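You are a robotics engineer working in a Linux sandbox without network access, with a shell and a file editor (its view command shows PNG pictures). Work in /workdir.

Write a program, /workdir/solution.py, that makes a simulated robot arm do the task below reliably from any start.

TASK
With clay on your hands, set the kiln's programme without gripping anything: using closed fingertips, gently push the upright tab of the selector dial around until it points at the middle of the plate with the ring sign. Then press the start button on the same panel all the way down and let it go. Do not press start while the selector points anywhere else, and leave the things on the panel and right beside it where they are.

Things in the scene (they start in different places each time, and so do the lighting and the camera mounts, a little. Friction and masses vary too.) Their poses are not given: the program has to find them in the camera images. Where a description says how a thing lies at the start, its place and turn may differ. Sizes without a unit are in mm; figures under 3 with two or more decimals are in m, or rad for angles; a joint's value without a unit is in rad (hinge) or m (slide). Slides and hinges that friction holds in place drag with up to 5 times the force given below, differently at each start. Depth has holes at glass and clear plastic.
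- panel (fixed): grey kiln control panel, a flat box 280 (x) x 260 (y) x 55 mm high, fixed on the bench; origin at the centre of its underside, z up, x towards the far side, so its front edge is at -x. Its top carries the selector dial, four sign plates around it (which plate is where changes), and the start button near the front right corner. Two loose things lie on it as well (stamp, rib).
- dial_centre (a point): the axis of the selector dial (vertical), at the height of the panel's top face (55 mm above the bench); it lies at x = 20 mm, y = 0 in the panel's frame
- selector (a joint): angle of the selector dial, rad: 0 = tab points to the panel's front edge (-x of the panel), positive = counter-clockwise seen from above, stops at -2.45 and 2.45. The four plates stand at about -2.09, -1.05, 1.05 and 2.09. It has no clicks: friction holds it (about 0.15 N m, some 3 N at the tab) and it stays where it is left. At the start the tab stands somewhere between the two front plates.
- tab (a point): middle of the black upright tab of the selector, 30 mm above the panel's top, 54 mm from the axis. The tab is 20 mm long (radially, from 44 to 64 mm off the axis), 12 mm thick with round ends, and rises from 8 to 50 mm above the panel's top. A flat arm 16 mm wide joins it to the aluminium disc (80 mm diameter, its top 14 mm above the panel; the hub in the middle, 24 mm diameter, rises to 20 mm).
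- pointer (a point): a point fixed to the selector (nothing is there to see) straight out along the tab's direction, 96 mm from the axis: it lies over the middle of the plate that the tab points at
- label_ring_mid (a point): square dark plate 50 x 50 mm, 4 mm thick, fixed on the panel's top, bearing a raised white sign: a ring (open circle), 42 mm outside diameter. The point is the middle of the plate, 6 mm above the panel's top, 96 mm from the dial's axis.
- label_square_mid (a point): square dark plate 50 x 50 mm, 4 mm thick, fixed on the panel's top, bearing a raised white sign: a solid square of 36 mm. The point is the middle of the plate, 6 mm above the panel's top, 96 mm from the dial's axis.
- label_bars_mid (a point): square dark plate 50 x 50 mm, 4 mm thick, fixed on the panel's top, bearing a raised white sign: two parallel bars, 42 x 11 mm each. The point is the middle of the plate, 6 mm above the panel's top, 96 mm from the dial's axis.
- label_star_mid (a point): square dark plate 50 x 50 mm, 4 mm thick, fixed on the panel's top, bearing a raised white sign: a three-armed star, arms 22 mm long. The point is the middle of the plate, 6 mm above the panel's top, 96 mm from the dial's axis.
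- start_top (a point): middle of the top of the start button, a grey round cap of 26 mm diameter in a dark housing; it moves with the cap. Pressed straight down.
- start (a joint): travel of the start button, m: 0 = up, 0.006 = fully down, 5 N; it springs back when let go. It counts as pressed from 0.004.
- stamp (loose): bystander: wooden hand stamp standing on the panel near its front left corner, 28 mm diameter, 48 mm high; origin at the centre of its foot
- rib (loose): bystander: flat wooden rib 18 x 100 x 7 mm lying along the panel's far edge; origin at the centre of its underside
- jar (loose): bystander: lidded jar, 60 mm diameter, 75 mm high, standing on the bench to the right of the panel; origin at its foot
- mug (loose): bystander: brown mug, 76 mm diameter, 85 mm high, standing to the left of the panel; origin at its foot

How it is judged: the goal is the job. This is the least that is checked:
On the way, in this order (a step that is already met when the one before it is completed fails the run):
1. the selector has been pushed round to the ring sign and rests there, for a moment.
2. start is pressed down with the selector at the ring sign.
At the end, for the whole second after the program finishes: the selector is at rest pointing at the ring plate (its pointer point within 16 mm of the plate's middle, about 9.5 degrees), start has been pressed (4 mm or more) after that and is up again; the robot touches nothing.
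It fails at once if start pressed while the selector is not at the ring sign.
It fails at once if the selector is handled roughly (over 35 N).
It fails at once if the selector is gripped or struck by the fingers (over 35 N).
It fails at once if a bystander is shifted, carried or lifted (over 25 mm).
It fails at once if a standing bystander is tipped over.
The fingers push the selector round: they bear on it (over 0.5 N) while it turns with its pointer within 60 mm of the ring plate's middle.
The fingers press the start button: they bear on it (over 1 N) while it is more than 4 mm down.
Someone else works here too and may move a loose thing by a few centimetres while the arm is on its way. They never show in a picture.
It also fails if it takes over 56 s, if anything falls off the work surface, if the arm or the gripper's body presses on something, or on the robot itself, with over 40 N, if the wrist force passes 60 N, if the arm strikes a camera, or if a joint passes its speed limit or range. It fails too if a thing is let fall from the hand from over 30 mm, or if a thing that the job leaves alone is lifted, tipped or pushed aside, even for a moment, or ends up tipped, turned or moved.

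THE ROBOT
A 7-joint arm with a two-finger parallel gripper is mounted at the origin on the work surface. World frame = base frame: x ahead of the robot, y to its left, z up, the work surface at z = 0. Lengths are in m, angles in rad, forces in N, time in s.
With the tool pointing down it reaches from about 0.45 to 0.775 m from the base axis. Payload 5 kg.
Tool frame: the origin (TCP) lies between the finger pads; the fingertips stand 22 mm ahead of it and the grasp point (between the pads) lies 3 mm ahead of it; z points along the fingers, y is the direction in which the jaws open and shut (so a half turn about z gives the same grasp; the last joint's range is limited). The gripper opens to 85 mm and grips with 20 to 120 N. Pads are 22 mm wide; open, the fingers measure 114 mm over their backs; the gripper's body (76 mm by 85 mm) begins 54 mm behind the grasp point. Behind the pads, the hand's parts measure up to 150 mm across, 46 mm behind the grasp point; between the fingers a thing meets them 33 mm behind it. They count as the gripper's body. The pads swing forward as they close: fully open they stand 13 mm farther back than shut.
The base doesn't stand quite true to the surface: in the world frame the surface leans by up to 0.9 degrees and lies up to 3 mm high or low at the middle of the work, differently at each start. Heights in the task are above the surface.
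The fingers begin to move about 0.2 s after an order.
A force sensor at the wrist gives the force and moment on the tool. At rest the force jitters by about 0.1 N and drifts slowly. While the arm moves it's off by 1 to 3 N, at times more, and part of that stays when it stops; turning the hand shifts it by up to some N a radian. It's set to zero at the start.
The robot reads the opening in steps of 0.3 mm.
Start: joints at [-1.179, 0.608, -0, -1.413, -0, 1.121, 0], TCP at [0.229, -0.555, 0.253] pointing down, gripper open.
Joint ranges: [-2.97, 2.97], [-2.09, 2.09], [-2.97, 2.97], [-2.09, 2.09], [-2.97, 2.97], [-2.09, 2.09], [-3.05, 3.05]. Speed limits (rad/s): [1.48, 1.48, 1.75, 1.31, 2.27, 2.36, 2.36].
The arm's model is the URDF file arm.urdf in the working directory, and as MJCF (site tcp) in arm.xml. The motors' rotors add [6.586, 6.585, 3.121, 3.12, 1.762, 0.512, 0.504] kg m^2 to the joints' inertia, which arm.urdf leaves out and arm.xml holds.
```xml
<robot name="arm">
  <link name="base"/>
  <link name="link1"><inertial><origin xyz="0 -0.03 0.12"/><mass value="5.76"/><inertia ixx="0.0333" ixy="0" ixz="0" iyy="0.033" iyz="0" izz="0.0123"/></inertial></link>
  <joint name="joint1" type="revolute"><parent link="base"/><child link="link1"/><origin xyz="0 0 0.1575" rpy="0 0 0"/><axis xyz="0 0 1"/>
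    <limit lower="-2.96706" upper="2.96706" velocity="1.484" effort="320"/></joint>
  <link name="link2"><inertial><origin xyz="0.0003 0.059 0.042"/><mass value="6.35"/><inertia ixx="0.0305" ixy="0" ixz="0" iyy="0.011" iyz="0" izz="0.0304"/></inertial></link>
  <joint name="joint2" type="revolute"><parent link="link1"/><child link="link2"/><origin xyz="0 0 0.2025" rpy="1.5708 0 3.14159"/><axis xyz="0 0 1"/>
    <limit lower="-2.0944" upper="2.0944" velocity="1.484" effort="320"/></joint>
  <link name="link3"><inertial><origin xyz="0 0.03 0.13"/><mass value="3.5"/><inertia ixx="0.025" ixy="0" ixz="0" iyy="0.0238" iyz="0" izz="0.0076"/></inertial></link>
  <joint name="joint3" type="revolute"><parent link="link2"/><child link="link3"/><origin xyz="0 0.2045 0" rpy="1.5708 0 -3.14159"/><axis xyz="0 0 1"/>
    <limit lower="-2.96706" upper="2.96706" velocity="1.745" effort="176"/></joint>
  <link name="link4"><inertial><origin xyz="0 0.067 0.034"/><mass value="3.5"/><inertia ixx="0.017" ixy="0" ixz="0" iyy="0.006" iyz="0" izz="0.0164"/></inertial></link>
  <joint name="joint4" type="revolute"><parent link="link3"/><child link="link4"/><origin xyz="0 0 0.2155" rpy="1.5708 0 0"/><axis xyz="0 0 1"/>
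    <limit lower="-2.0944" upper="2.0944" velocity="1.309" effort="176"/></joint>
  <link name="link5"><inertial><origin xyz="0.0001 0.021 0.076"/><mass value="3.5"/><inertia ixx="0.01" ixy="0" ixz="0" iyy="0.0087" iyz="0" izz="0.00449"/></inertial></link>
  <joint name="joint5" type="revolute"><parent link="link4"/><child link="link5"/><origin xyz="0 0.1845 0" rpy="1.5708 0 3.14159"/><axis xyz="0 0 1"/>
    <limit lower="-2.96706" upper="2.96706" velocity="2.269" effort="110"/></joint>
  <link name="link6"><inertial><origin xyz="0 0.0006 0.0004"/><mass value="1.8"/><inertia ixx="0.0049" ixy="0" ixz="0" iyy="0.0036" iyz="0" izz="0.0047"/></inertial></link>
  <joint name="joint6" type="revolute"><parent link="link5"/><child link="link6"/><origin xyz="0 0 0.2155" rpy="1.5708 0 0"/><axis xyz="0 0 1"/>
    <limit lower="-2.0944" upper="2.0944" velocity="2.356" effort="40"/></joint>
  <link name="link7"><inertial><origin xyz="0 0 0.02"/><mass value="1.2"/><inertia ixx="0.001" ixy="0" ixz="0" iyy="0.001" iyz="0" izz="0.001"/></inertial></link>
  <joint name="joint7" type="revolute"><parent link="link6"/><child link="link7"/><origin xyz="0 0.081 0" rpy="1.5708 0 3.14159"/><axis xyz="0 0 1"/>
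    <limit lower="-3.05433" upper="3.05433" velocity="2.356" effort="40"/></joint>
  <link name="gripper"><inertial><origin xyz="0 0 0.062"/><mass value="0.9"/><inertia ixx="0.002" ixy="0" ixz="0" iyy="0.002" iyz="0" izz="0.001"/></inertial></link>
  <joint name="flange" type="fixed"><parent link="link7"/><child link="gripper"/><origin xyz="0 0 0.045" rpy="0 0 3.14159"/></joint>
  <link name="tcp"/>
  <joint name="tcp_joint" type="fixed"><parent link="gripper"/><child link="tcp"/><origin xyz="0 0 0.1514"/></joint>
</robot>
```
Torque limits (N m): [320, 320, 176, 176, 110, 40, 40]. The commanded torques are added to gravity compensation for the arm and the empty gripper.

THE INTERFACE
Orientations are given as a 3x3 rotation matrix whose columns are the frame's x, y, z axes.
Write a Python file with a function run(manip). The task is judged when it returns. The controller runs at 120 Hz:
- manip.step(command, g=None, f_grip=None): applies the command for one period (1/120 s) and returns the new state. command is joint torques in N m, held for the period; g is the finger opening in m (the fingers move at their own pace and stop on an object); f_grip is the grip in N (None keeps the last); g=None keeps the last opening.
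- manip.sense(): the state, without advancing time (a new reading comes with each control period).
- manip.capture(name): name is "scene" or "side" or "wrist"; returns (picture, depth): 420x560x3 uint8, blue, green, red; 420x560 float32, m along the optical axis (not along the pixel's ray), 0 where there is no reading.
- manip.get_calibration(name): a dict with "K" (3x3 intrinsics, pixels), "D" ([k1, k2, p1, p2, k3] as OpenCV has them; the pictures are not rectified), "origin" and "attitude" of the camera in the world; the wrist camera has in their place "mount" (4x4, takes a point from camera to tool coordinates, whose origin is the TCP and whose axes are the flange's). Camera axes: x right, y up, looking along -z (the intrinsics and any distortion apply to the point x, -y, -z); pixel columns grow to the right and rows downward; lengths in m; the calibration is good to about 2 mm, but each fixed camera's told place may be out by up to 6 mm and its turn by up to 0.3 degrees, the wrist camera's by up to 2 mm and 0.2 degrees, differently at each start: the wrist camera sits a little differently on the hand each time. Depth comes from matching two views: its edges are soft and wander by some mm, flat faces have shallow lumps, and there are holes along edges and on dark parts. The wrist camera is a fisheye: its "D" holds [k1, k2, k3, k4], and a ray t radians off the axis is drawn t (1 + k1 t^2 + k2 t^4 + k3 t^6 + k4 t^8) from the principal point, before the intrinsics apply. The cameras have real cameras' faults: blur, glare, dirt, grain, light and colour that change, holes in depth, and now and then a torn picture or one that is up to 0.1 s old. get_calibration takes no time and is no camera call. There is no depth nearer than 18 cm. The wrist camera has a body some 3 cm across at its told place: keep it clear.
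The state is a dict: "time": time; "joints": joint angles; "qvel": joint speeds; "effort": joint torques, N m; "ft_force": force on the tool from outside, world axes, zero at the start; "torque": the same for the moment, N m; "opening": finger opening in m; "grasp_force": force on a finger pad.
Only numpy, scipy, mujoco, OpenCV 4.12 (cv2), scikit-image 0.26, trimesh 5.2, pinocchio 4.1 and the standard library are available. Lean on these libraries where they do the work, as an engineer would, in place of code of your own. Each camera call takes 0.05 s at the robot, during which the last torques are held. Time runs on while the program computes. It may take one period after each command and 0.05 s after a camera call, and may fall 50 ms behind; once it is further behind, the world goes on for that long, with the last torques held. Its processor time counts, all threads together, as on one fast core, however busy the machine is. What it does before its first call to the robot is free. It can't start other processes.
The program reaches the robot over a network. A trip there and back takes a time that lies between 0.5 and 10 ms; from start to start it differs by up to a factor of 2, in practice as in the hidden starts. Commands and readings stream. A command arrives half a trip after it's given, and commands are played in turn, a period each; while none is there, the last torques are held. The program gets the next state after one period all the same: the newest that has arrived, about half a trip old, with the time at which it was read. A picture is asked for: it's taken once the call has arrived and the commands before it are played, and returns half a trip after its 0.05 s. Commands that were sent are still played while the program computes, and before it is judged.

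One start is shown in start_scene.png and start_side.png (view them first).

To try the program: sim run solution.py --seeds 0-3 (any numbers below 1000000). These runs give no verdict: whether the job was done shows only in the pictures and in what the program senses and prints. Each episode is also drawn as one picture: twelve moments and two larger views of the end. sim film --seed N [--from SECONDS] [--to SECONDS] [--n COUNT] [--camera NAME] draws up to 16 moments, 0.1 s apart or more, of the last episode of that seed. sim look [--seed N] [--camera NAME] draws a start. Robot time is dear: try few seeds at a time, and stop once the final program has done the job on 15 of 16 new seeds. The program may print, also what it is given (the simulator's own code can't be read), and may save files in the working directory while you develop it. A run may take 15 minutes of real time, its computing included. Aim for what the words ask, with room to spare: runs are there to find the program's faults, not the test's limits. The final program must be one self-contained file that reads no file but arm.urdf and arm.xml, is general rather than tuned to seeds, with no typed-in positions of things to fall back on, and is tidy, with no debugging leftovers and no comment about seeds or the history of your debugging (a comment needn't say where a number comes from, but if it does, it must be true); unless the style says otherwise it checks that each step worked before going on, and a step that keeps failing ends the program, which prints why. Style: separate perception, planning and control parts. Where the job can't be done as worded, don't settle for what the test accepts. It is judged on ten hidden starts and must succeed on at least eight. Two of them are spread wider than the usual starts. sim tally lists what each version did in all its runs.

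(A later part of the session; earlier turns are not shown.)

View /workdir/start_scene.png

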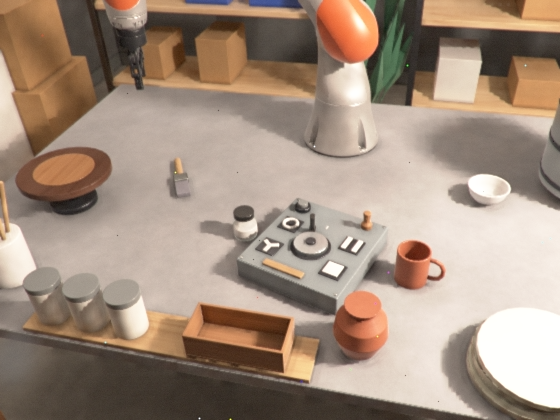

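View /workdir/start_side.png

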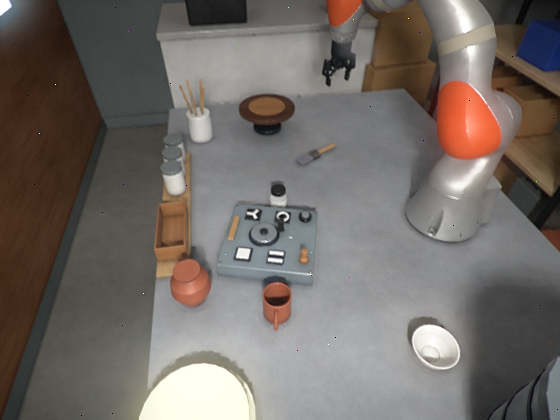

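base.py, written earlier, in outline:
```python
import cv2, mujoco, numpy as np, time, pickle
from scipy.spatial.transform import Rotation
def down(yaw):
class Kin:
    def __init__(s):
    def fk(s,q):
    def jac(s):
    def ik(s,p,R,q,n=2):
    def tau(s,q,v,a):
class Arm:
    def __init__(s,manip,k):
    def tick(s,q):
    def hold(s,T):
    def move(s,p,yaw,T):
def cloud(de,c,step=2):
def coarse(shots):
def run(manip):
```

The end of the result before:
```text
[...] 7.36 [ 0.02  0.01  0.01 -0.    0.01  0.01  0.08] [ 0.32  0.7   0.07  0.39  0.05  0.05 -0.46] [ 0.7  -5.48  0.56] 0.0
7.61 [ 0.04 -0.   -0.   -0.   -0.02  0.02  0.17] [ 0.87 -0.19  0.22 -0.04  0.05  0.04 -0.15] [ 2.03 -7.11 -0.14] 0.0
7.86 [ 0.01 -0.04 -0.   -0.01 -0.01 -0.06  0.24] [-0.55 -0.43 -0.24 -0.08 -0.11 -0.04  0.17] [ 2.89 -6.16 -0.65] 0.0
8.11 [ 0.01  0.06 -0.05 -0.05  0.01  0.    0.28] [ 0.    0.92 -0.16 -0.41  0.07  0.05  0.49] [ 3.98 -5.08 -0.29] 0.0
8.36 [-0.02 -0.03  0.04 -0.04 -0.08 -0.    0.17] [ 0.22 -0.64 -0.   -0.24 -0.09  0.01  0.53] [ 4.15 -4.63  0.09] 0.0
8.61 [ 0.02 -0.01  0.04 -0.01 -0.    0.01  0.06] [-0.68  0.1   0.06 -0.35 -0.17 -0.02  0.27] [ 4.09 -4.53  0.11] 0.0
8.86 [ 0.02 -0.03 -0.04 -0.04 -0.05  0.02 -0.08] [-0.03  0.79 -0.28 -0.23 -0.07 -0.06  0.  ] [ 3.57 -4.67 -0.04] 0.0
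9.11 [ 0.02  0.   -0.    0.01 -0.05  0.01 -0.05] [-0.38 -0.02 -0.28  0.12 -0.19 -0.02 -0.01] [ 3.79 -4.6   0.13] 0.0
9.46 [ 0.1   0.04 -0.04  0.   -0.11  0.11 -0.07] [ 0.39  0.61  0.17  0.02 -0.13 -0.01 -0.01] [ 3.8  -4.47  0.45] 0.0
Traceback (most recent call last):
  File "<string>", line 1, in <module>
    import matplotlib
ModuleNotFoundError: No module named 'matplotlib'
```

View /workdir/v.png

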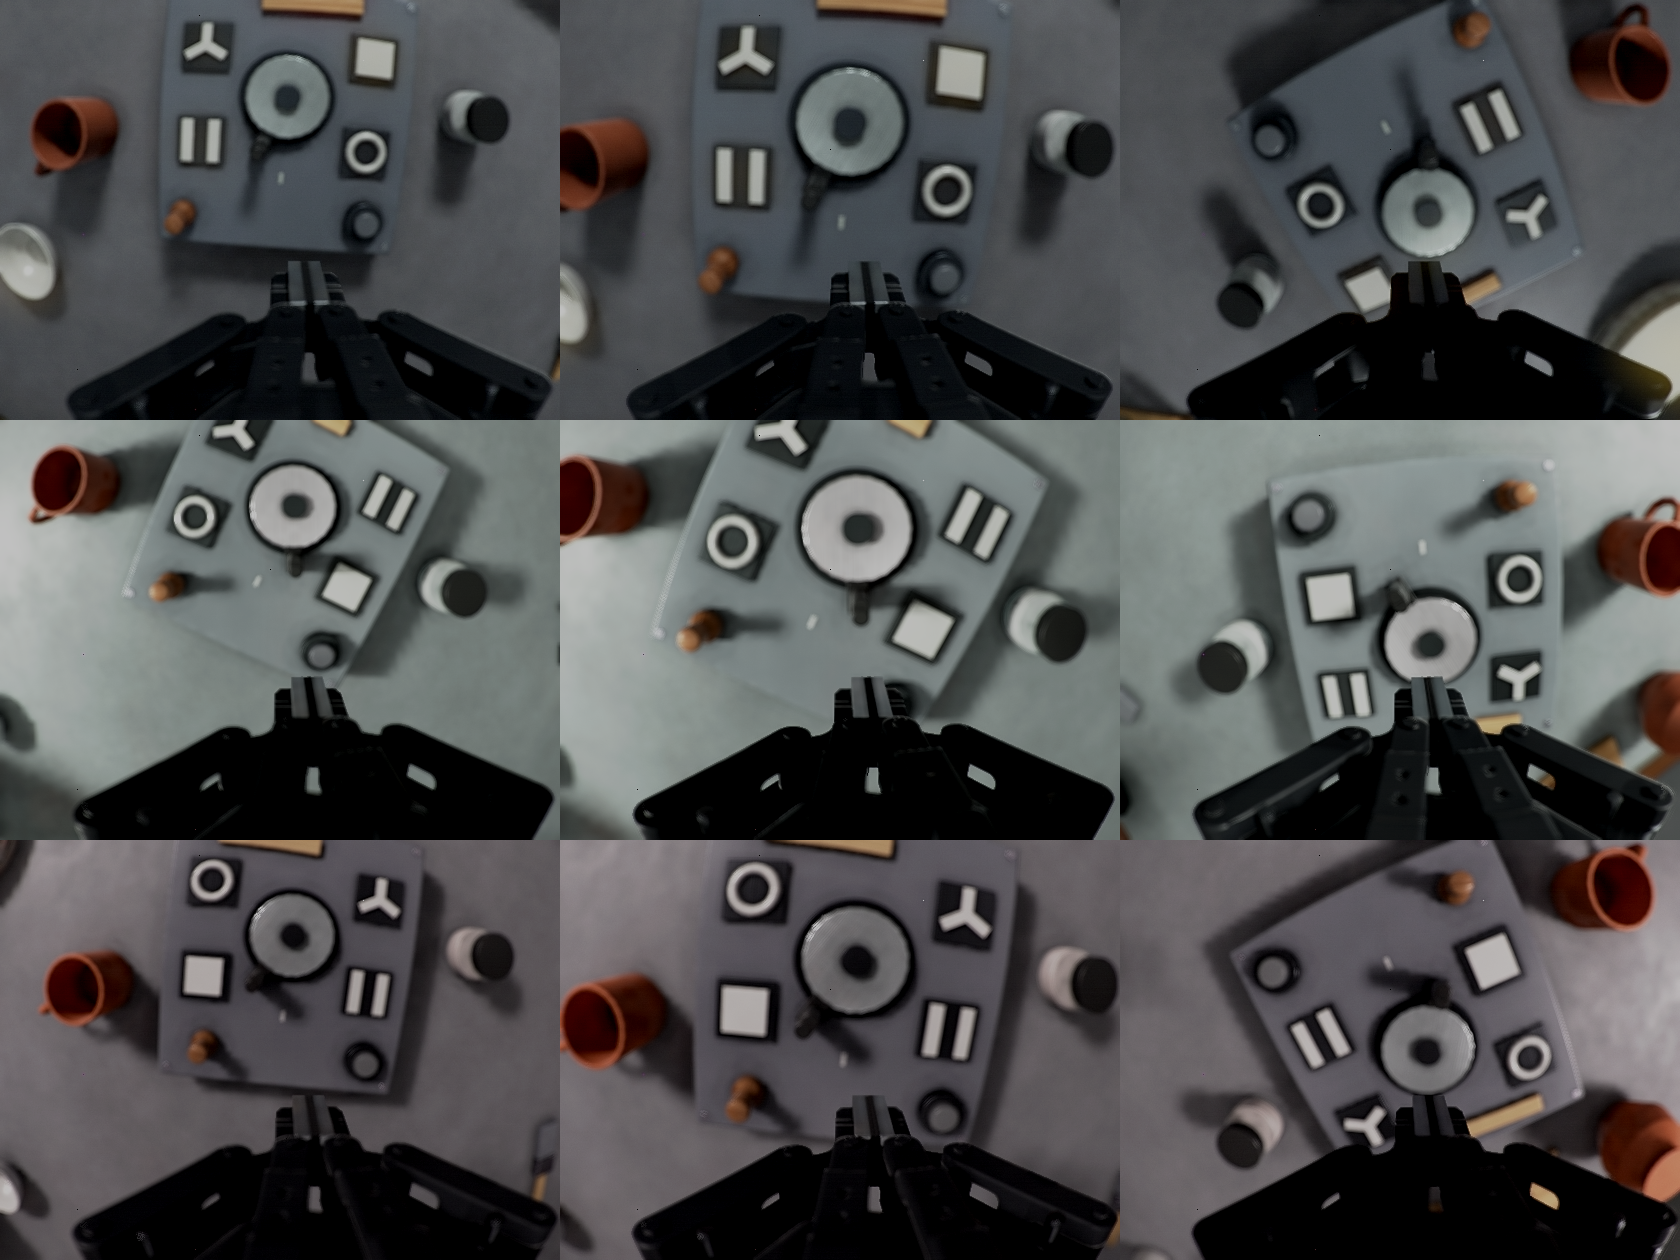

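```bash
cd /workdir; cat > an.py <<'E'
import pickle,cv2,numpy as np,glob
from base import *
k=Kin();rows=[]
for f in sorted(glob.glob('d_*.pkl')):
    d=pickle.load(open(f,'rb'));c=np.array([int(x) for x in f[2:-4].split('_')])/1e3
    r1=[];r2=[]
    for (im,de),cal,q0,q1 in d['w'][::2]:
        p,R=k.fk(q0);Rc=R@cal['mount'][:3,:3]@np.diag([1,-1,-1]);o=p+R@cal['mount'][:3,3]
        v,u=np.mgrid[0:420,0:560];n=cv2.fisheye.undistortPoints(np.dstack([u,v]).astype('f8').reshape(-1,1,2),cal['K'],cal['D'])[:,0]
        P=(np.c_[n,np.ones(len(n))]*de.reshape(-1,1))@Rc.T+o
        m=(de.ravel()>0)&(abs(P[:,2]-.055)<.012)&(np.linalg.norm(P[:,:2]-c,axis=1)<.14)
        for t in(.006,.003,.002,.002):
            A=np.c_[P[:,:2]-c,np.ones(len(P))];co=np.linalg.lstsq(A[m],P[m,2],rcond=None)[0];h=P[:,2]-A@co
            m=(de.ravel()>0)&(abs(h)<t)&(np.linalg.norm(P[:,:2]-c,axis=1)<.14)
        print(f,co.round(4),h[m].std())
        i,j=np.mgrid[0:480,0:480];G=np.dstack([c[0]+(240-i)*.0007,c[1]+(240-j)*.0007]).reshape(-1,2)
        G=np.c_[G,np.c_[G-c,np.ones(len(G))]@co+.005]
        uv=cv2.fisheye.projectPoints(((G-o)@Rc)[:,None],np.zeros(3),np.zeros(3),cal['K'],cal['D'])[0].reshape(480,480,2).astype('f4')
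        r1.append(cv2.remap(im,uv,None,cv2.INTER_LINEAR))
        H=cv2.applyColorMap(np.clip((h.reshape(420,560)+.005)/.06*255,0,255).astype('u1'),cv2.COLORMAP_TURBO);H[de==0]=255
        r2.append(cv2.remap(H,uv,None,cv2.INTER_NEAREST))
    rows.append(np.hstack([r1[0],r2[0],r1[1],r2[1]]))
cv2.imwrite('v.png',np.vstack(rows))
E
python an.py
```

View /workdir/v.png

```text
d_508_184.pkl [-0.0124  0.0018  0.0542] 0.0008349037027488507
d_508_184.pkl [-0.013   0.0017  0.0543] 0.0007837888398669726
d_508_184.pkl [-0.0084 -0.0021  0.0544] 0.000803421250327494
d_536_-31.pkl [-0.0089 -0.0009  0.0561] 0.0008284640407774499
d_536_-31.pkl [-0.0094 -0.0014  0.0561] 0.0007720362808874216
d_536_-31.pkl [-0.0053 -0.0072  0.0563] 0.0008041852596825564
d_614_14.pkl [0.001  0.0138 0.0543] 0.0008386825167858875
d_614_14.pkl [0.0003 0.0137 0.0541] 0.0007729549599361071
d_614_14.pkl [0.004  0.0111 0.0544] 0.0008256649688280181
```

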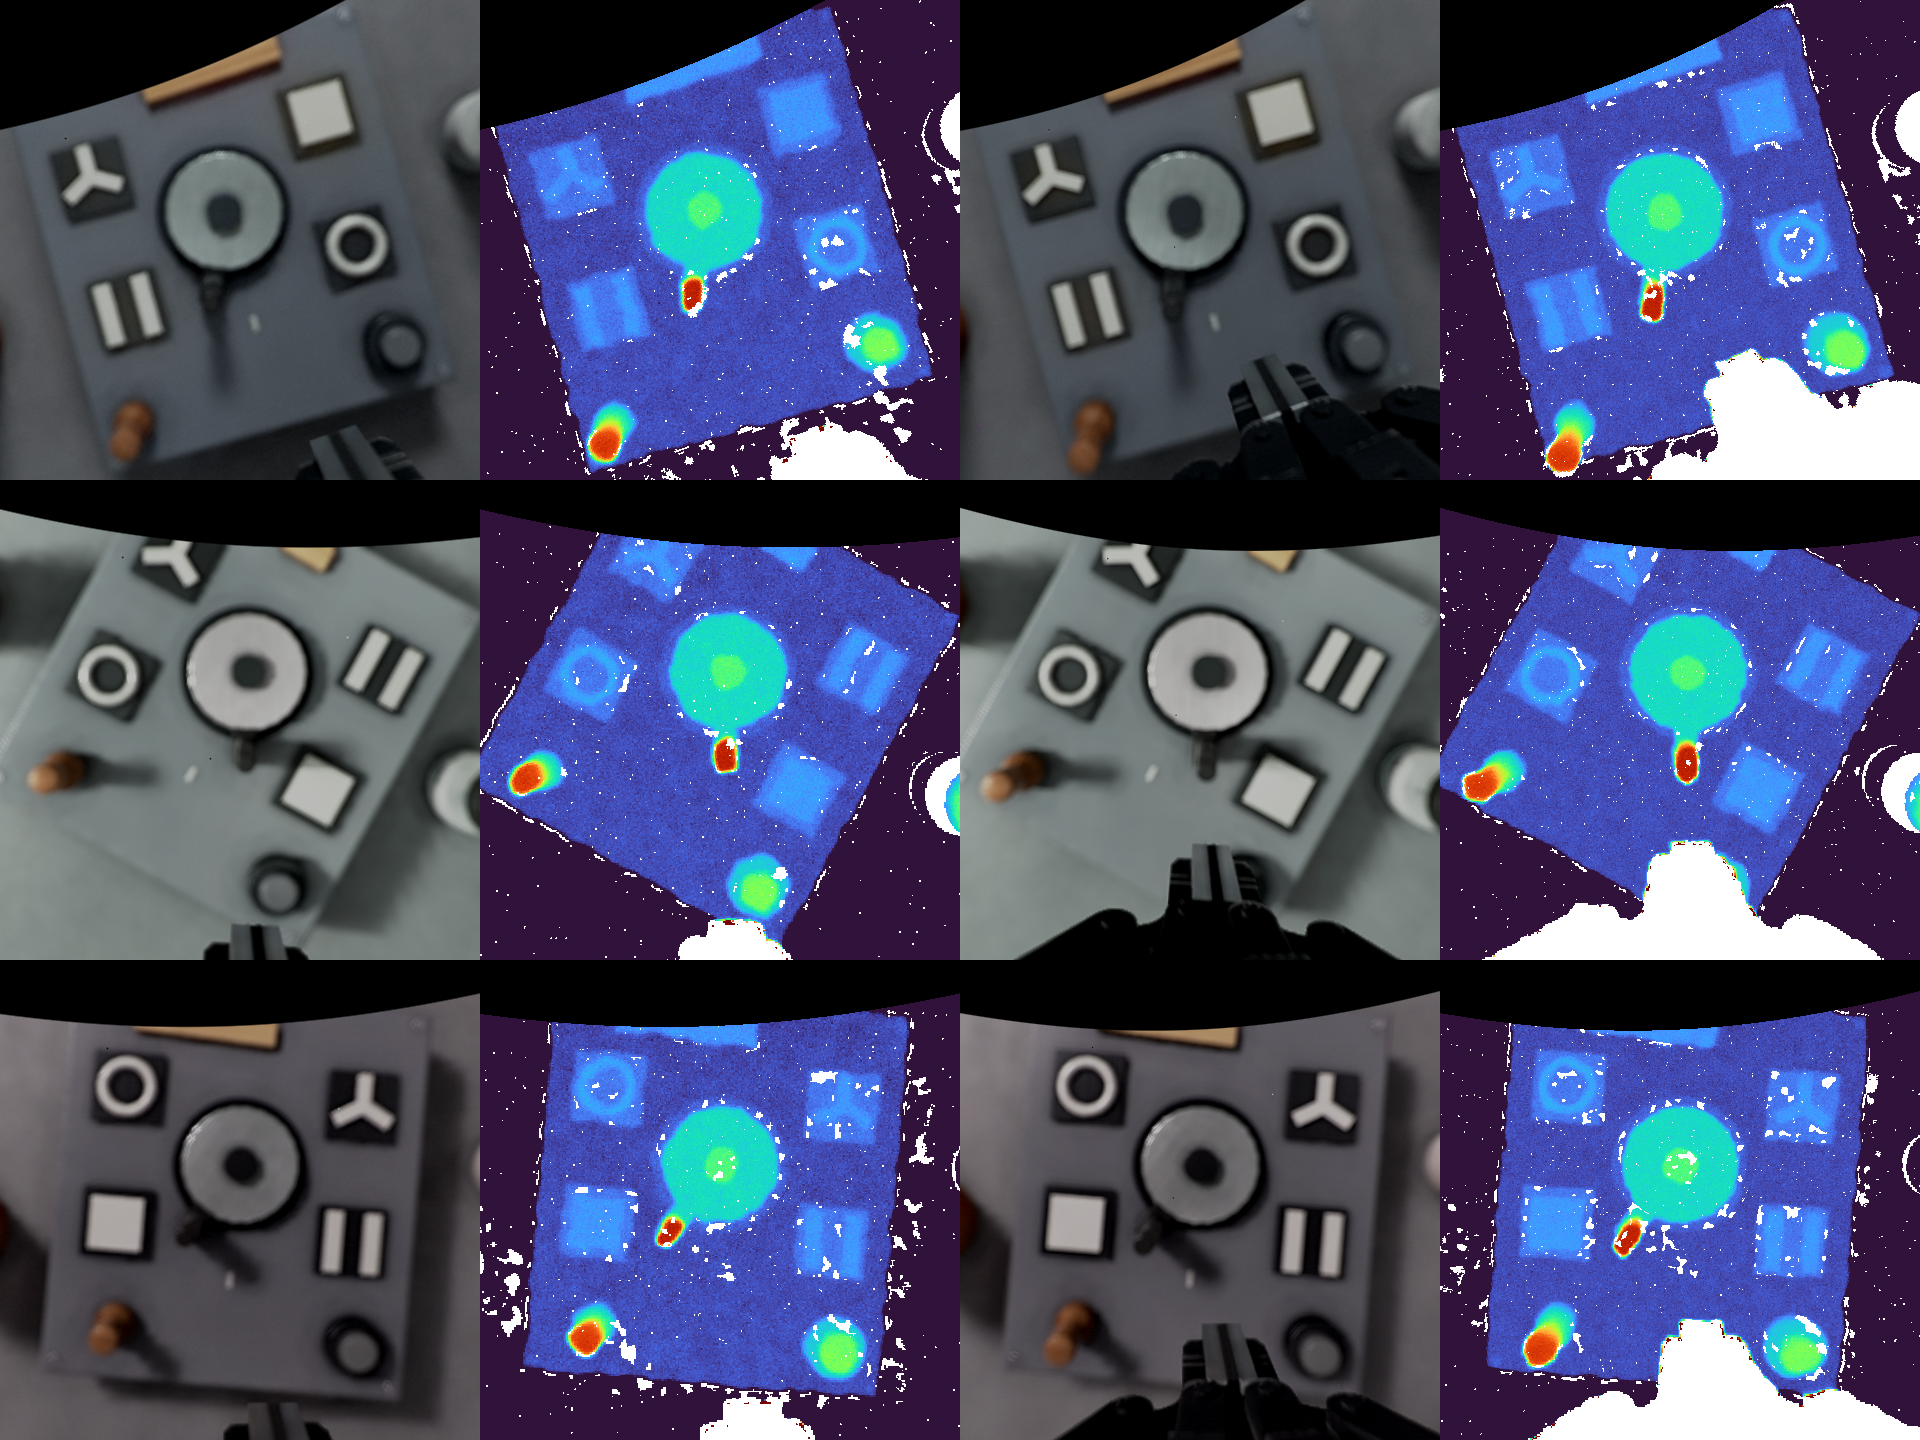

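```bash
cd /workdir; cat > solution.py <<'E'
"""Push the kiln's selector round to the ring sign with closed fingertips, then press start.

Perception: the fixed cameras find the panel; the wrist camera finds dial, tab, ring and button.
Planning:   fingertip poses and paths, from what was seen.
Control:    computed-torque tracking, watched by the wrist force sensor.
Task:       the steps in order, each checked before the next.
"""
from collections import deque
from dataclasses import dataclass

import cv2
import mujoco
import numpy as np
from scipy import ndimage
from scipy.spatial.transform import Rotation

cv2.setNumThreads(1)

# The panel (m, rad). Heights are above its top face, except its own.
PANEL_HEIGHT = 0.055
PANEL_SIDE = 0.270                  # mean of length and width
DISC_RADIUS, DISC_TOP = 0.040, 0.014
TAB_RADIUS, TAB_THICKNESS, TAB_TOP = 0.054, 0.012, 0.050
PLATE_RADIUS, SIGN_TOP = 0.096, 0.006
PLATE_ANGLES = np.array([-2.09, -1.05, 1.05, 2.09])
RING_OUTER, RING_INNER = 0.021, 0.013
CAP_RADIUS, BUTTON_TRAVEL = 0.013, 0.006

# The robot.
DT = 1 / 120
TIP_AHEAD = 0.022                   # fingertips ahead of the TCP
PAD_WIDTH = 0.022
SPEED_LIMITS = np.array([1.48, 1.48, 1.75, 1.31, 2.27, 2.36, 2.36])
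UP = np.array([0.0, 0.0, 1.0])


class StepFailed(Exception):
    """A step did not work; the message says why."""


def wrap(angle):
    return (angle + np.pi) % (2 * np.pi) - np.pi


def heading(angle):
    return np.array([np.cos(angle), np.sin(angle), 0.0])


def azimuth(vector):
    return np.arctan2(vector[1], vector[0])


# ------------------------------------------------------------------------------ perception

@dataclass
class Outline:
    """The panel as the fixed cameras see it: middle of its top, direction of one of its edges."""
    centre: np.ndarray
    yaw: float


@dataclass
class Dial:
    """One reading of the selector: its axis on the panel's top, and two world bearings from it."""
    centre: np.ndarray
    tab: float
    ring: float

    @property
    def error(self):
        return wrap(self.ring - self.tab)


@dataclass
class Panel:
    """The surveyed panel. `front` is the world bearing of selector angle 0."""
    centre: np.ndarray
    normal: np.ndarray
    front: float
    button: np.ndarray

    def point(self, offset, height):
        """The point at a horizontal offset from the dial's axis and a height above the top."""
        along_top = offset - UP * (offset @ self.normal) / self.normal[2]
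        return self.centre + along_top + height * self.normal


def fit_plane(points, level, tolerances):
    """Fit z = a x + b y + c to the points near z = level, narrowing the band step by step."""
    design = np.c_[points[:, :2], np.ones(len(points))]
    plane = np.array([0.0, 0.0, level])
    for tolerance in tolerances:
        near = np.abs(points[:, 2] - design @ plane) < tolerance
        if near.sum() < 300:
            raise StepFailed("no flat surface where one is expected")
        plane = np.linalg.lstsq(design[near], points[near, 2], rcond=None)[0]
    return plane


def height_above(plane, points):
    return points[..., 2] - points[..., :2] @ plane[:2] - plane[2]


def annulus(outer, inner, half_size, cell):
    """Square template with a soft-edged ring in the middle (a disc if `inner` is negative)."""
    n = round(half_size / cell)
    radius = np.hypot(*np.mgrid[-n:n + 1, -n:n + 1]) * cell
    inside = np.minimum(outer - radius, radius - inner)
    return np.clip(inside / cell + 0.5, 0, 1).astype(np.float32)


def correlate(image, template):
    """Normalised correlation with the template centred on every pixel of the image."""
    pad = template.shape[0] // 2
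    padded = cv2.copyMakeBorder(image, pad, pad, pad, pad, cv2.BORDER_REPLICATE)
    return cv2.matchTemplate(padded, template, cv2.TM_CCOEFF_NORMED)


def peak(score, allowed):
    """Sub-pixel (row, column) and value of the best allowed score."""
    score = np.where(allowed, score, -1.0)
    row, col = np.unravel_index(np.argmax(score), score.shape)
    best = score[row, col]
    top, left = max(row - 3, 0), max(col - 3, 0)
    summit = np.clip(score[top:row + 4, left:col + 4] - best + 0.03, 0, None)
    return np.add(ndimage.center_of_mass(summit), (top, left)), best


def fixed_camera_points(depth, calibration):
    """World points of a fixed camera's depth picture."""
    rows, cols = np.nonzero(depth)
    pixels = np.c_[cols, rows].astype(np.float32)[:, None]
    x, y = cv2.undistortPoints(pixels, calibration["K"], calibration["D"])[:, 0].T
    local = np.c_[x, -y, -np.ones(len(x))] * depth[rows, cols, None]
    return local @ calibration["attitude"].T + calibration["origin"]


def find_outline(clouds):
    """Find the square plateau of the panel's height within the arm's reach."""
    cell, extent = 0.005, 1.0
    edges = np.arange(0, extent, cell), np.arange(-extent, extent, cell)
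    votes = 0
    for points in clouds:
        points = points[(points[:, 0] > 0) & (np.hypot(*points[:, :2].T) < extent)]
        height = height_above(fit_plane(points[::10], 0.0, (0.025, 0.010, 0.005)), points)
        vote = np.where(np.abs(height - PANEL_HEIGHT - 0.004) < 0.014, 1.0, 0.0) - (height < 0.025)
        votes = votes + np.histogram2d(*points[:, :2].T, bins=edges, weights=vote)[0]
    plateau = cv2.GaussianBlur((votes > 0).astype(np.float32), (0, 0), 1)

    x, y = np.meshgrid(*(e[:-1] + cell / 2 for e in edges), indexing="ij")
    in_reach = (np.hypot(x, y) > 0.35) & (np.hypot(x, y) < 0.85)
    u, v = np.mgrid[-42:43, -42:43] * cell
    candidates = []
    for yaw in np.radians(np.arange(-45, 45, 3)):
        c, s = np.cos(yaw), np.sin(yaw)
        square = np.maximum(np.abs(c * u + s * v), np.abs(c * v - s * u)) < PANEL_SIDE / 2
        place, score = peak(correlate(plateau, square.astype(np.float32)), in_reach)
        candidates.append((score, yaw, *place))
    score, yaw, row, col = max(candidates)
    if score < 0.6:
        raise StepFailed(f"the fixed cameras show no panel (best match {score:.2f})")
    return Outline(np.array([x[0, 0] + row * cell, y[0, 0] + col * cell, PANEL_HEIGHT]), yaw)


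class WristCamera:
    """The fisheye's geometry, in OpenCV's camera axes."""

    def __init__(self, calibration, shape=(420, 560)):
        self.K, self.D = calibration["K"], np.asarray(calibration["D"], float)
        self.mount = calibration["mount"] @ np.diag([1.0, -1.0, -1.0, 1.0])
        pixels = np.indices(shape)[::-1].reshape(2, -1).T.astype(float)
        flat = cv2.fisheye.undistortPoints(np.ascontiguousarray(pixels[:, None]), self.K, self.D)
        self.rays = np.dstack([flat.reshape(*shape, 2), np.ones(shape)])

    def project(self, points):
        zero = np.zeros(3)
        pixels = cv2.fisheye.projectPoints(points.reshape(-1, 1, 3), zero, zero, self.K, self.D)[0]
        return pixels.reshape(*points.shape[:-1], 2).astype(np.float32)


class TopView:
    """Wrist pictures from one pose, resampled on a grid that lies along the panel's edges."""

    CELL, HALF = 0.001, 170

    def __init__(self, camera, tool_pose, frames, outline):
        self.camera = camera
        self.pose = tool_pose @ camera.mount
        greys = [cv2.cvtColor(picture, cv2.COLOR_BGR2GRAY) for picture, _ in frames]
        self.grey = np.median(greys, axis=0).astype(np.float32)
        depths = np.array([depth for _, depth in frames])
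        readings = np.count_nonzero(depths, axis=0)
        depth = depths.sum(axis=0) / np.maximum(readings, 1)
        self.known = readings > 0

        points = (camera.rays * depth[..., None]) @ self.pose[:3, :3].T + self.pose[:3, 3]
        sample = points[::3, ::3][self.known[::3, ::3]]
        sample = sample[np.hypot(*(sample - outline.centre)[:, :2].T) < PANEL_SIDE / 2]
        self.plane = fit_plane(sample, PANEL_HEIGHT, (0.015, 0.005, 0.003, 0.002, 0.002))
        self.height = height_above(self.plane, points).astype(np.float32)
        normal = np.r_[-self.plane[:2], 1.0]
        self.normal = normal / np.linalg.norm(normal)

        self.yaw = outline.yaw
        self.origin = outline.centre - UP * height_above(self.plane, outline.centre)
        axes = np.array([heading(self.yaw), heading(self.yaw + np.pi / 2)])
        self.axes = axes + np.outer(axes[:, :2] @ self.plane[:2], UP)
        self.grid = self.world(np.dstack(np.indices((2 * self.HALF + 1,) * 2)))

    def world(self, cells):
        """Points of the panel's top at grid coordinates (row, column)."""
        return self.origin + ((cells - self.HALF) * self.CELL) @ self.axes

    def sample(self, layer, points, level):
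        """A picture layer's values at `level` above a 2-D array of points of the top."""
        local = (points + level * self.normal - self.pose[:3, 3]) @ self.pose[:3, :3]
        return cv2.remap(layer, self.camera.project(local), None, cv2.INTER_LINEAR)

    def band(self, low, high):
        """Picture layer: +1 where the height lies in the band, -1 where not, 0 where unknown."""
        inside = (self.height > low) & (self.height < high)
        return (np.where(inside, 1, -1) * self.known).astype(np.float32)

    def distance_from(self, point):
        return np.linalg.norm(self.grid - point, axis=-1)

    def match(self, layer, level, template, allowed, least, name):
        """The point of the top under the best match of a template, and all the scores."""
        scores = correlate(self.sample(layer, self.grid, level), template)
        place, score = peak(scores, allowed)
        if score < least:
            raise StepFailed(f"the {name} is not seen (best match {score:.2f})")
        return self.world(place), scores


def find_axis(view):
    disc = annulus(DISC_RADIUS, -1, DISC_RADIUS + 0.008, view.CELL)
    near_middle = view.distance_from(view.origin) < 0.06
    return view.match(view.band(0.009, 0.026), DISC_TOP, disc, near_middle, 0.6, "dial")[0]


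def find_tab(view, axis):
    """World bearing of the tab: the one thing as high as it on its circle."""
    bearings = np.radians(np.arange(0, 360, 0.25))
    radii = TAB_RADIUS + np.linspace(-0.007, 0.007, 15)
    spokes = np.c_[np.cos(bearings - view.yaw), np.sin(bearings - view.yaw)] @ view.axes
    circle = axis + radii[:, None, None] * spokes
    profile = view.sample(view.band(TAB_TOP - 0.018, TAB_TOP + 0.012), circle, TAB_TOP).mean(axis=0)
    profile = ndimage.gaussian_filter1d(profile, sigma=20, mode="wrap")
    best = np.argmax(profile)
    rival = profile[np.abs(wrap(bearings - bearings[best])) > 0.4].max()
    if profile[best] < max(-0.1, rival + 0.3):
        raise StepFailed(f"the tab is not seen clearly ({profile[best]:.2f} against {rival:.2f})")
    return wrap(bearings[best])


def find_ring(view, axis):
    """World bearing of the ring sign, which must match clearly better than any other sign."""
    template = annulus(RING_OUTER, RING_INNER, RING_OUTER + 0.002, view.CELL)
    on_circle = np.abs(view.distance_from(axis) - PLATE_RADIUS) < 0.008
    ring, scores = view.match(view.grey, SIGN_TOP, template, on_circle, 0.55, "ring sign")
    rival = scores[on_circle & (view.distance_from(ring) > 0.04)].max()
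    if scores[on_circle].max() < rival + 0.15:
        raise StepFailed("the ring cannot be told from another sign")
    return azimuth(ring - axis)


def read_dial(view):
    axis = find_axis(view)
    return Dial(axis, find_tab(view, axis), find_ring(view, axis))


def find_front(view, dial):
    """Bearing of the front edge: the plates fix it but for a half turn, the untouched tab that."""
    raised = view.band(0.002, 0.009)
    patch = (np.dstack(np.mgrid[-15:16, -15:16]) * view.CELL) @ view.axes

    def plate_fit(front):
        places = [dial.centre + PLATE_RADIUS * heading(front + a) for a in PLATE_ANGLES]
        return sum(view.sample(raised, place + patch, SIGN_TOP).mean() for place in places)

    front = max(view.yaw, view.yaw + np.pi / 2, key=plate_fit)
    if np.cos(dial.tab - front) < 0:
        front += np.pi
    if np.abs(wrap(dial.ring - front) - PLATE_ANGLES).min() > 0.3:
        raise StepFailed("the ring sign is not where a plate should be")
    return wrap(front)


def find_button(view, axis, front):
    """Middle of the cap's top: the highest round face in the panel's front right corner."""
    offset = view.grid - axis
    corner = ((offset @ heading(front) > 0.075) & (offset @ heading(front + np.pi / 2) > 0.04)
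              & (np.abs(offset @ heading(front + np.pi / 2)) < PANEL_SIDE / 2)
              & (offset @ heading(front) < PANEL_SIDE / 2 + 0.025))
    heights = np.where(view.known & (view.height < 0.04), view.height, 0).astype(np.float32)
    heights = cv2.medianBlur(heights, 5)
    half_cap = round(np.pi * (CAP_RADIUS / view.CELL) ** 2 / 2)
    level = float(np.sort(view.sample(heights, view.grid, 0.02)[corner])[-half_cap])
    if level < 0.008:
        raise StepFailed("nothing stands in the start button's corner")
    cap = annulus(CAP_RADIUS, -1, CAP_RADIUS + 0.006, view.CELL)
    face = view.band(level - 0.003, level + 0.005)
    return view.match(face, level, cap, corner, 0.55, "start button")[0] + level * view.normal


def read_panel(view):
    dial = read_dial(view)
    front = find_front(view, dial)
    return Panel(dial.centre, view.normal, front, find_button(view, dial.centre, front)), dial


def merge_readings(first, second):
    """Average two readings taken a half turn apart, which cancels the camera mount's error."""
    (panel_a, dial_a), (panel_b, dial_b) = first, second
    turns = wrap(np.array([panel_b.front - panel_a.front,
                           dial_b.tab - dial_a.tab, dial_b.ring - dial_a.ring]))
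    shifts = np.linalg.norm([panel_b.centre - panel_a.centre,
                             panel_b.button - panel_a.button], axis=1)
    if np.abs(turns).max() > 0.15 or shifts.max() > 0.018:
        raise StepFailed("the two views of the panel disagree")
    centre = (panel_a.centre + panel_b.centre) / 2
    panel = Panel(centre, (panel_a.normal + panel_b.normal) / 2, panel_a.front,
                  (panel_a.button + panel_b.button) / 2)
    return panel, Dial(centre, dial_a.tab + turns[1] / 2, dial_a.ring + turns[2] / 2)


# -------------------------------------------------------------------------------- planning

VIEW_HEIGHT = 0.36                  # camera above the panel
VIEW_SHIFT = 0.03                   # camera past the panel's middle, as it looks back at the hand
HOVER_HEIGHT = TAB_TOP + 0.025      # fingertips above the panel, clear of all that is on it
PUSH_HEIGHT = 0.028                 # fingertips above the disc, well below the tab's top
PUSH_GAP = 0.009                    # between fingers and tab on the way down and up
HAND_TURN = 2.9                     # usable range of the last joint
SHOULDER_HEIGHT = 0.36
WRIST_TO_TIP = 0.30
WRIST_REACH = (0.435, 0.795)        # shoulder to wrist, with the elbow well within its range


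@dataclass
class Pose:
    """Place of the closed fingertips, and world bearing of the tool's x axis."""
    tip: np.ndarray
    yaw: float

    def moved(self, offset):
        return Pose(self.tip + offset, self.yaw)

    def rotation(self):
        """Pointing down, but leaning as far as the reach demands very near or far from the base."""
        radius, bearing = np.hypot(*self.tip[:2]), azimuth(self.tip)
        rise = self.tip[2] + WRIST_TO_TIP - SHOULDER_HEIGHT
        near, far = np.sqrt(np.maximum(np.square(WRIST_REACH) - rise ** 2, 0))
        ease = 0.004
        outward = ease * (np.logaddexp(0, (near - radius) / ease)
                          - np.logaddexp(0, (radius - far) / ease))
        lean = np.arcsin(np.clip(outward / WRIST_TO_TIP, -0.4, 0.4))
        down = np.column_stack([heading(self.yaw), heading(self.yaw - np.pi / 2), -UP])
        return Rotation.from_rotvec(lean * heading(bearing + np.pi / 2)).as_matrix() @ down


def line(start, end):
    """A path: a function from progress (0 to 1) to a pose."""
    return lambda s: Pose(start.tip + s * (end.tip - start.tip), start.yaw + s * (end.yaw - start.yaw))


def plan_views(outline, camera, height=VIEW_HEIGHT):
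    """Two poses a half turn apart, each with the whole panel in the wrist camera's view."""
    bearing = azimuth(outline.centre)
    along = bearing + wrap(4 * (outline.yaw - bearing)) / 4
    x, y, z = camera.mount[:3, 3]
    return [Pose(outline.centre + (VIEW_SHIFT - x) * heading(yaw) - y * heading(yaw - np.pi / 2)
                 + (height + z - TIP_AHEAD) * UP, yaw)
            for yaw in (along - np.pi / 2, along + np.pi / 2)]


class PushPlan:
    """Fingers come down beside the tab and go round with it, their edges flat on its side.

    `extra` (rad) is how much farther they go than the nominal shapes ask.
    """

    def __init__(self, panel, dial, extra):
        tab, ring = (panel.front + wrap(bearing - panel.front) for bearing in (dial.tab, dial.ring))
        self.panel = panel
        self.direction = np.sign(ring - tab)
        gap = self.direction * PUSH_GAP / TAB_RADIUS
        self.first = tab - gap
        self.last = ring + self.direction * extra
        self.release = self.last - gap

        # Either edge of the fingers will do. Take the one that suits the last joint best,
        # weighting the end of the stroke, where the contact sets the angle.
        typical = 0.4 * self.first + 0.6 * self.last + np.pi / 2 - azimuth(panel.centre)
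        self.yaw_offset = np.pi / 2 - np.pi * np.round(typical / np.pi)

    def pose(self, bearing, height=PUSH_HEIGHT):
        """The pose that touches a tab standing at this bearing."""
        behind = -self.direction * (TAB_THICKNESS + PAD_WIDTH) / 2
        tip = self.panel.point(TAB_RADIUS * heading(bearing) + behind * heading(bearing + np.pi / 2),
                               height)
        turn = np.clip(bearing + self.yaw_offset - azimuth(tip), -HAND_TURN, HAND_TURN)
        return Pose(tip, azimuth(tip) + turn)

    def arc(self, start, end):
        return lambda s: self.pose(start + s * (end - start))


# --------------------------------------------------------------------------------- control

class Model:
    """Kinematics and dynamics of the arm; gravity is left out, as the robot compensates it."""

    SOLVED = [0, 1, 3, 4, 5, 6]     # joint 3 stays put, which keeps the elbow up

    def __init__(self):
        self.model = mujoco.MjModel.from_xml_path("arm.xml")
        self.model.opt.gravity[:] = 0
        self.data = mujoco.MjData(self.model)
        self.site = self.data.site("tcp")

    def tool_pose(self, q):
        self.data.qpos[:] = q
        mujoco.mj_kinematics(self.model, self.data)
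        pose = np.eye(4)
        pose[:3, :3], pose[:3, 3] = self.site.xmat.reshape(3, 3), self.site.xpos
        return pose

    def tip(self, q):
        return (self.tool_pose(q) @ [0, 0, TIP_AHEAD, 1])[:3]

    def solve(self, pose, near):
        """Joint angles for a pose, by Newton's method from a nearby posture."""
        rotation = pose.rotation()
        tcp = pose.tip - TIP_AHEAD * rotation[:, 2]
        q = near.copy()
        q[0] = azimuth(pose.tip)
        q[6] = q[0] - pose.yaw
        jacobian = np.zeros((6, 7))
        for _ in range(30):
            now = self.tool_pose(q)
            turn = Rotation.from_matrix(rotation @ now[:3, :3].T).as_rotvec()
            error = np.r_[tcp - now[:3, 3], turn]
            if np.abs(error).max() < 1e-8:
                if np.all(np.abs(q) < self.model.jnt_range[:, 1] - 0.03):
                    return q
                break
            mujoco.mj_comPos(self.model, self.data)
            mujoco.mj_jacSite(self.model, self.data, jacobian[:3], jacobian[3:], self.site.id)
            q[self.SOLVED] += np.clip(np.linalg.solve(jacobian[:, self.SOLVED], error), -0.3, 0.3)
        raise StepFailed(f"the fingertips cannot reach {np.round(pose.tip, 3)}")

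    def torque(self, q, velocity, acceleration):
        self.data.qpos[:], self.data.qvel[:], self.data.qacc[:] = q, velocity, acceleration
        mujoco.mj_inverse(self.model, self.data)
        return self.data.qfrc_inverse.copy()


def minimum_jerk(duration):
    """Progress from 0 to 1, one value for each control period."""
    t = np.linspace(0, 1, max(round(duration / DT), 2) + 1)[1:]
    return t ** 3 * (10 - 15 * t + 6 * t ** 2)


class Arm:
    """Tracks joint references, one for each control period."""

    BANDWIDTH = np.array([20.0, 20.0, 20.0, 20.0, 25.0, 30.0, 30.0])     # rad/s
    DAMPING = 0.8
    INTEGRAL_RATE = 4.0             # 1/s

    def __init__(self, manip, model):
        self.manip, self.model = manip, model
        self.state = manip.sense()
        self.q, self.velocity = self.state["joints"].copy(), np.zeros(7)
        self.integral = np.zeros(7)
        self.forces = deque([self.state["ft_force"]], maxlen=5)
        self.pose = None

    @property
    def force(self):
        return np.mean(self.forces, axis=0)

    @property
    def tip(self):
        return self.model.tip(self.state["joints"])

    def _send(self, torque):
        self.state = self.manip.step(torque, g=0.0, f_grip=40.0)
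        self.forces.append(self.state["ft_force"])

    def _track(self, q, yielding=False):
        """One period. A yielding arm does not integrate its error, so it acts as a spring."""
        velocity = (q - self.q) / DT
        feedforward = np.clip((velocity - self.velocity) / DT, -8, 8)
        spring = self.BANDWIDTH ** 2 * (self.q - self.state["joints"])
        damper = 2 * self.DAMPING * self.BANDWIDTH * (self.velocity - self.state["qvel"])
        if not yielding:
            self.integral += self.INTEGRAL_RATE * DT * spring
        self.q, self.velocity = q, velocity
        self._send(self.model.torque(self.state["joints"], velocity,
                                     feedforward + spring + damper + self.integral))

    def hold(self, duration, yielding=False):
        for _ in range(round(duration / DT)):
            self._track(self.q, yielding)

    def rest(self, settle=0.2):
        """Settle, then leave no torque on: it would be held during camera calls and computing."""
        self.hold(settle)
        self.integral[:] = 0
        self._send(np.zeros(7))

    def resume(self):
        """Take up control after a pause, from wherever the arm has drifted to."""
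        self.state = self.manip.sense()
        start, goal = self.state["joints"].copy(), self.q
        self.q = start
        for s in minimum_jerk(0.1 + 0.5 * np.sqrt(np.abs(goal - start).max())):
            self._track(start + s * (goal - start))

    def travel(self, pose):
        """Move through free space, straight in joint space."""
        start, goal = self.q, self.model.solve(pose, self.q)
        slowest = np.max(np.abs(goal - start) / SPEED_LIMITS)
        if slowest > 1e-4:
            for s in minimum_jerk(max(1.2, 1.875 * slowest / 0.7)):
                self._track(start + s * (goal - start))
        self.pose = pose

    def follow(self, path, duration, force_limit=np.inf, yielding=False):
        """Follow a path. Stops and returns False if the force changes by more than the limit."""
        before = self.force
        for s in minimum_jerk(duration):
            pose = path(s)
            self._track(self.model.solve(pose, self.q), yielding)
            self.pose = pose
            if np.linalg.norm(self.force - before) > force_limit:
                return False
        return True

    def press(self, direction, force, reach, speed=0.010):
        """Advance as a spring until pushing with `force` or `reach` is used up, and dwell there.

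        Returns the force and the place of the fingertips at the end.
        """
        before, start = self.force, self.pose
        for distance in np.arange(0, reach, speed * DT):
            self.pose = start.moved(distance * direction)
            self._track(self.model.solve(self.pose, self.q), yielding=True)
            if (before - self.force) @ direction > force:
                break
        self.hold(0.4, yielding=True)
        return (before - self.force) @ direction, self.tip


# ------------------------------------------------------------------------------------ task

AIM_TOLERANCE = np.radians(3.0)     # push again when farther off than this
START_TOLERANCE = np.radians(5.0)   # never press start when farther off than this
BUMP_FORCE, PUSH_FORCE_LIMIT, PRESS_FORCE = 12.0, 26.0, 14.0
LAST_PUSH_TIME, LAST_PRESS_TIME = 35.0, 45.0    # later tries would not end within the time limit
TRIES = 3


class Job:
    def __init__(self, manip):
        model = Model()
        self.manip = manip
        self.camera = WristCamera(manip.get_calibration("wrist"))
        self.arm = Arm(manip, model)
        self.outline = self.panel = None

    def report(self, text):
        print(f"{self.arm.state['time']:5.1f} s  {text}")

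    def retry(self, step):
        """Call step(0), step(1), ... until one works."""
        for attempt in range(TRIES - 1):
            try:
                return step(attempt)
            except StepFailed as failure:
                self.report(f"trying again: {failure}")
        return step(TRIES - 1)

    def locate_panel(self, _attempt):
        self.arm.rest(0.05)
        try:
            return find_outline([
                fixed_camera_points(self.manip.capture(name)[1], self.manip.get_calibration(name))
                for name in ("scene", "side")])
        finally:
            self.arm.resume()

    def observe(self, pose, read):
        """Take wrist pictures from a pose and return read(view)."""
        self.arm.travel(pose)
        self.arm.rest()
        try:
            frames = [self.manip.capture("wrist") for _ in range(3)]
            tool_pose = self.arm.model.tool_pose(self.manip.sense()["joints"])
            return read(TopView(self.camera, tool_pose, frames, self.outline))
        finally:
            self.arm.resume()

    def views(self, attempt):
        """The two viewing poses, the nearer first. Later attempts look from other heights."""
        poses = plan_views(self.outline, self.camera, VIEW_HEIGHT + (0.0, 0.04, -0.03)[attempt])
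        yaw = self.arm.q[0] - self.arm.q[6]
        return sorted(poses, key=lambda pose: abs(pose.yaw - yaw))

    def survey(self, attempt):
        return merge_readings(*(self.observe(pose, read_panel) for pose in self.views(attempt)))

    def inspect(self, read):
        return self.retry(lambda attempt: self.observe(self.views(attempt)[attempt % 2], read))

    def lift(self, yielding=False):
        """Straight up to the hover height."""
        pose = self.arm.pose
        rise = HOVER_HEIGHT - (pose.tip - self.panel.centre) @ self.panel.normal
        self.arm.follow(line(pose, pose.moved(rise * UP)), 0.9, yielding=yielding)

    def push(self, plan):
        """One stroke of the selector. Returns whether it ran to its end."""
        arm = self.arm
        arm.travel(plan.pose(plan.first, HOVER_HEIGHT))
        arm.hold(0.1)
        done = arm.follow(line(arm.pose, plan.pose(plan.first)), 1.4, BUMP_FORCE)
        if done:
            duration = 1.2 + 2.0 * abs(plan.last - plan.first)
            done = arm.follow(plan.arc(plan.first, plan.last), duration, PUSH_FORCE_LIMIT)
            if done:
                arm.hold(0.5)
                arm.follow(plan.arc(plan.last, plan.release), 0.9)
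            else:
                radial = heading(arm.pose.yaw - plan.yaw_offset)
                back = -plan.direction * PUSH_GAP * np.cross(UP, radial)
                arm.follow(line(arm.pose, arm.pose.moved(back)), 0.5, yielding=True)
        self.lift()
        return done

    def set_selector(self, dial):
        extra = 0.0
        for _ in range(TRIES):
            if abs(self.arm.state["opening"]) > 0.003:
                raise StepFailed("the fingers have not closed")
            plan = PushPlan(self.panel, dial, extra)
            completed = self.push(plan)
            dial = self.inspect(read_dial)
            self.report(f"push {'done' if completed else 'stopped by the force limit'}: "
                        f"tab {np.degrees(dial.error):+.1f} deg from the ring")
            if abs(dial.error) < AIM_TOLERANCE or self.arm.state["time"] > LAST_PUSH_TIME:
                break
            if completed:
                extra = np.clip(extra + plan.direction * dial.error, -0.12, 0.12)
        if abs(dial.error) > START_TOLERANCE:
            raise StepFailed("the selector does not point at the ring, so start is not pressed")

    def press_start(self, _attempt):
        arm, panel = self.arm, self.panel
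        if arm.state["time"] > LAST_PRESS_TIME:
            raise StepFailed("no time is left to press start")
        standoff = 0.006
        above = Pose(panel.button + standoff * panel.normal, arm.pose.yaw)
        cap_height = (panel.button - panel.centre) @ panel.normal
        arm.travel(above.moved((HOVER_HEIGHT - cap_height) * UP))
        arm.hold(0.1)
        if not arm.follow(line(arm.pose, above), 1.2, BUMP_FORCE):
            self.lift(yielding=True)
            raise StepFailed("the fingers met something above the start button")
        arm.hold(0.2)
        force, tip = arm.press(-panel.normal, PRESS_FORCE, standoff + BUTTON_TRAVEL + 0.015)
        arm.follow(line(arm.pose, above), 0.7, yielding=True)
        self.lift()
        depth = (panel.button - tip) @ panel.normal
        self.report(f"start pressed with {force:.1f} N, {depth * 1000:.1f} mm below its top as seen")
        if force < 0.7 * PRESS_FORCE or abs(depth - BUTTON_TRAVEL) > 0.004:
            raise StepFailed("the start button did not go down to its stop")

    def confirm(self):
        """See that the selector has stayed at the ring and the button has come up again."""
        def read(view):
            dial = read_dial(view)
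            button = find_button(view, dial.centre, self.panel.front)
            return dial.error, (button - dial.centre) @ view.normal

        error, cap_height = self.inspect(read)
        sunk = (self.panel.button - self.panel.centre) @ self.panel.normal - cap_height
        if abs(error) > START_TOLERANCE + AIM_TOLERANCE:
            raise StepFailed("the selector has left the ring")
        if sunk > BUTTON_TRAVEL / 2:
            raise StepFailed("the start button has stayed down")
        self.report(f"done: tab {np.degrees(error):+.1f} deg from the ring, start is up again")

    def execute(self):
        self.outline = self.retry(self.locate_panel)
        self.panel, dial = self.retry(self.survey)
        self.report(f"dial at {np.round(self.panel.centre, 3)}, "
                    f"tab at {wrap(dial.tab - self.panel.front):+.2f} rad, "
                    f"ring at {wrap(dial.ring - self.panel.front):+.2f} rad")
        self.set_selector(dial)
        self.retry(self.press_start)
        self.confirm()


def run(manip):
    job = Job(manip)
    try:
        job.execute()
    except StepFailed as failure:
        job.report(f"giving up: {failure}")
    job.arm.rest(0.3)
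E
cat > off.py <<'E'
import pickle,glob,time,numpy as np, solution as S
np.set_printoptions(precision=4,suppress=True,linewidth=200)
M=S.Model()
for f in sorted(glob.glob('d_*.pkl')):
    d=pickle.load(open(f,'rb'))
    t=time.process_time();o=S.find_outline([S.fixed_camera_points(x[1],c) for x,c in d['f']]);print(f,o,time.process_time()-t)
    cam=S.WristCamera(d['w'][0][1])
    for i in(0,2,4):
        t=time.process_time()
        v=S.TopView(cam,M.tool_pose(d['w'][i][2]),[w[0] for w in d['w'][i:i+2]],o)
        try: p,dl=S.read_panel(v);print('  ',p.centre,p.button,'%.3f %.3f %.3f'%(p.front,S.wrap(dl.tab-p.front),S.wrap(dl.ring-p.front)),time.process_time()-t)
        except S.StepFailed as e: print('  ',e)
    c=p.button-p.centre; print(c@S.heading(p.front),c@S.heading(p.front+np.pi/2))
    H=v.sample(v.height,v.grid,.018);r=v.distance_from(p.button-v.normal*(c@v.normal))
    print([round(float(np.median(H[(r>=k/1e3)&(r<k/1e3+.002)]))*1e3,1) for k in range(0,28,2)])
E
python off.py
```

```text
d_508_184.pkl Outline(centre=array([ 0.1025, -0.4225,  0.055 ]), yaw=np.float64(0.7330382858376184)) 0.8048630999999999
Traceback (most recent call last):
  File "/workdir/off.py", line 10, in <module>
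    v=S.TopView(cam,M.tool_pose(d['w'][i][2]),[w[0] for w in d['w'][i:i+2]],o)
  File "/workdir/solution.py", line 199, in __init__
    self.plane = fit_plane(sample, PANEL_HEIGHT, (0.015, 0.005, 0.003, 0.002, 0.002))
                 ~~~~~~~~~^^^^^^^^^^^^^^^^^^^^^^^^^^^^^^^^^^^^^^^^^^^^^^^^^^^^^^^^^^^
  File "/workdir/solution.py", line 95, in fit_plane
    raise StepFailed("no flat surface where one is expected")
solution.StepFailed: no flat surface where one is expected
```

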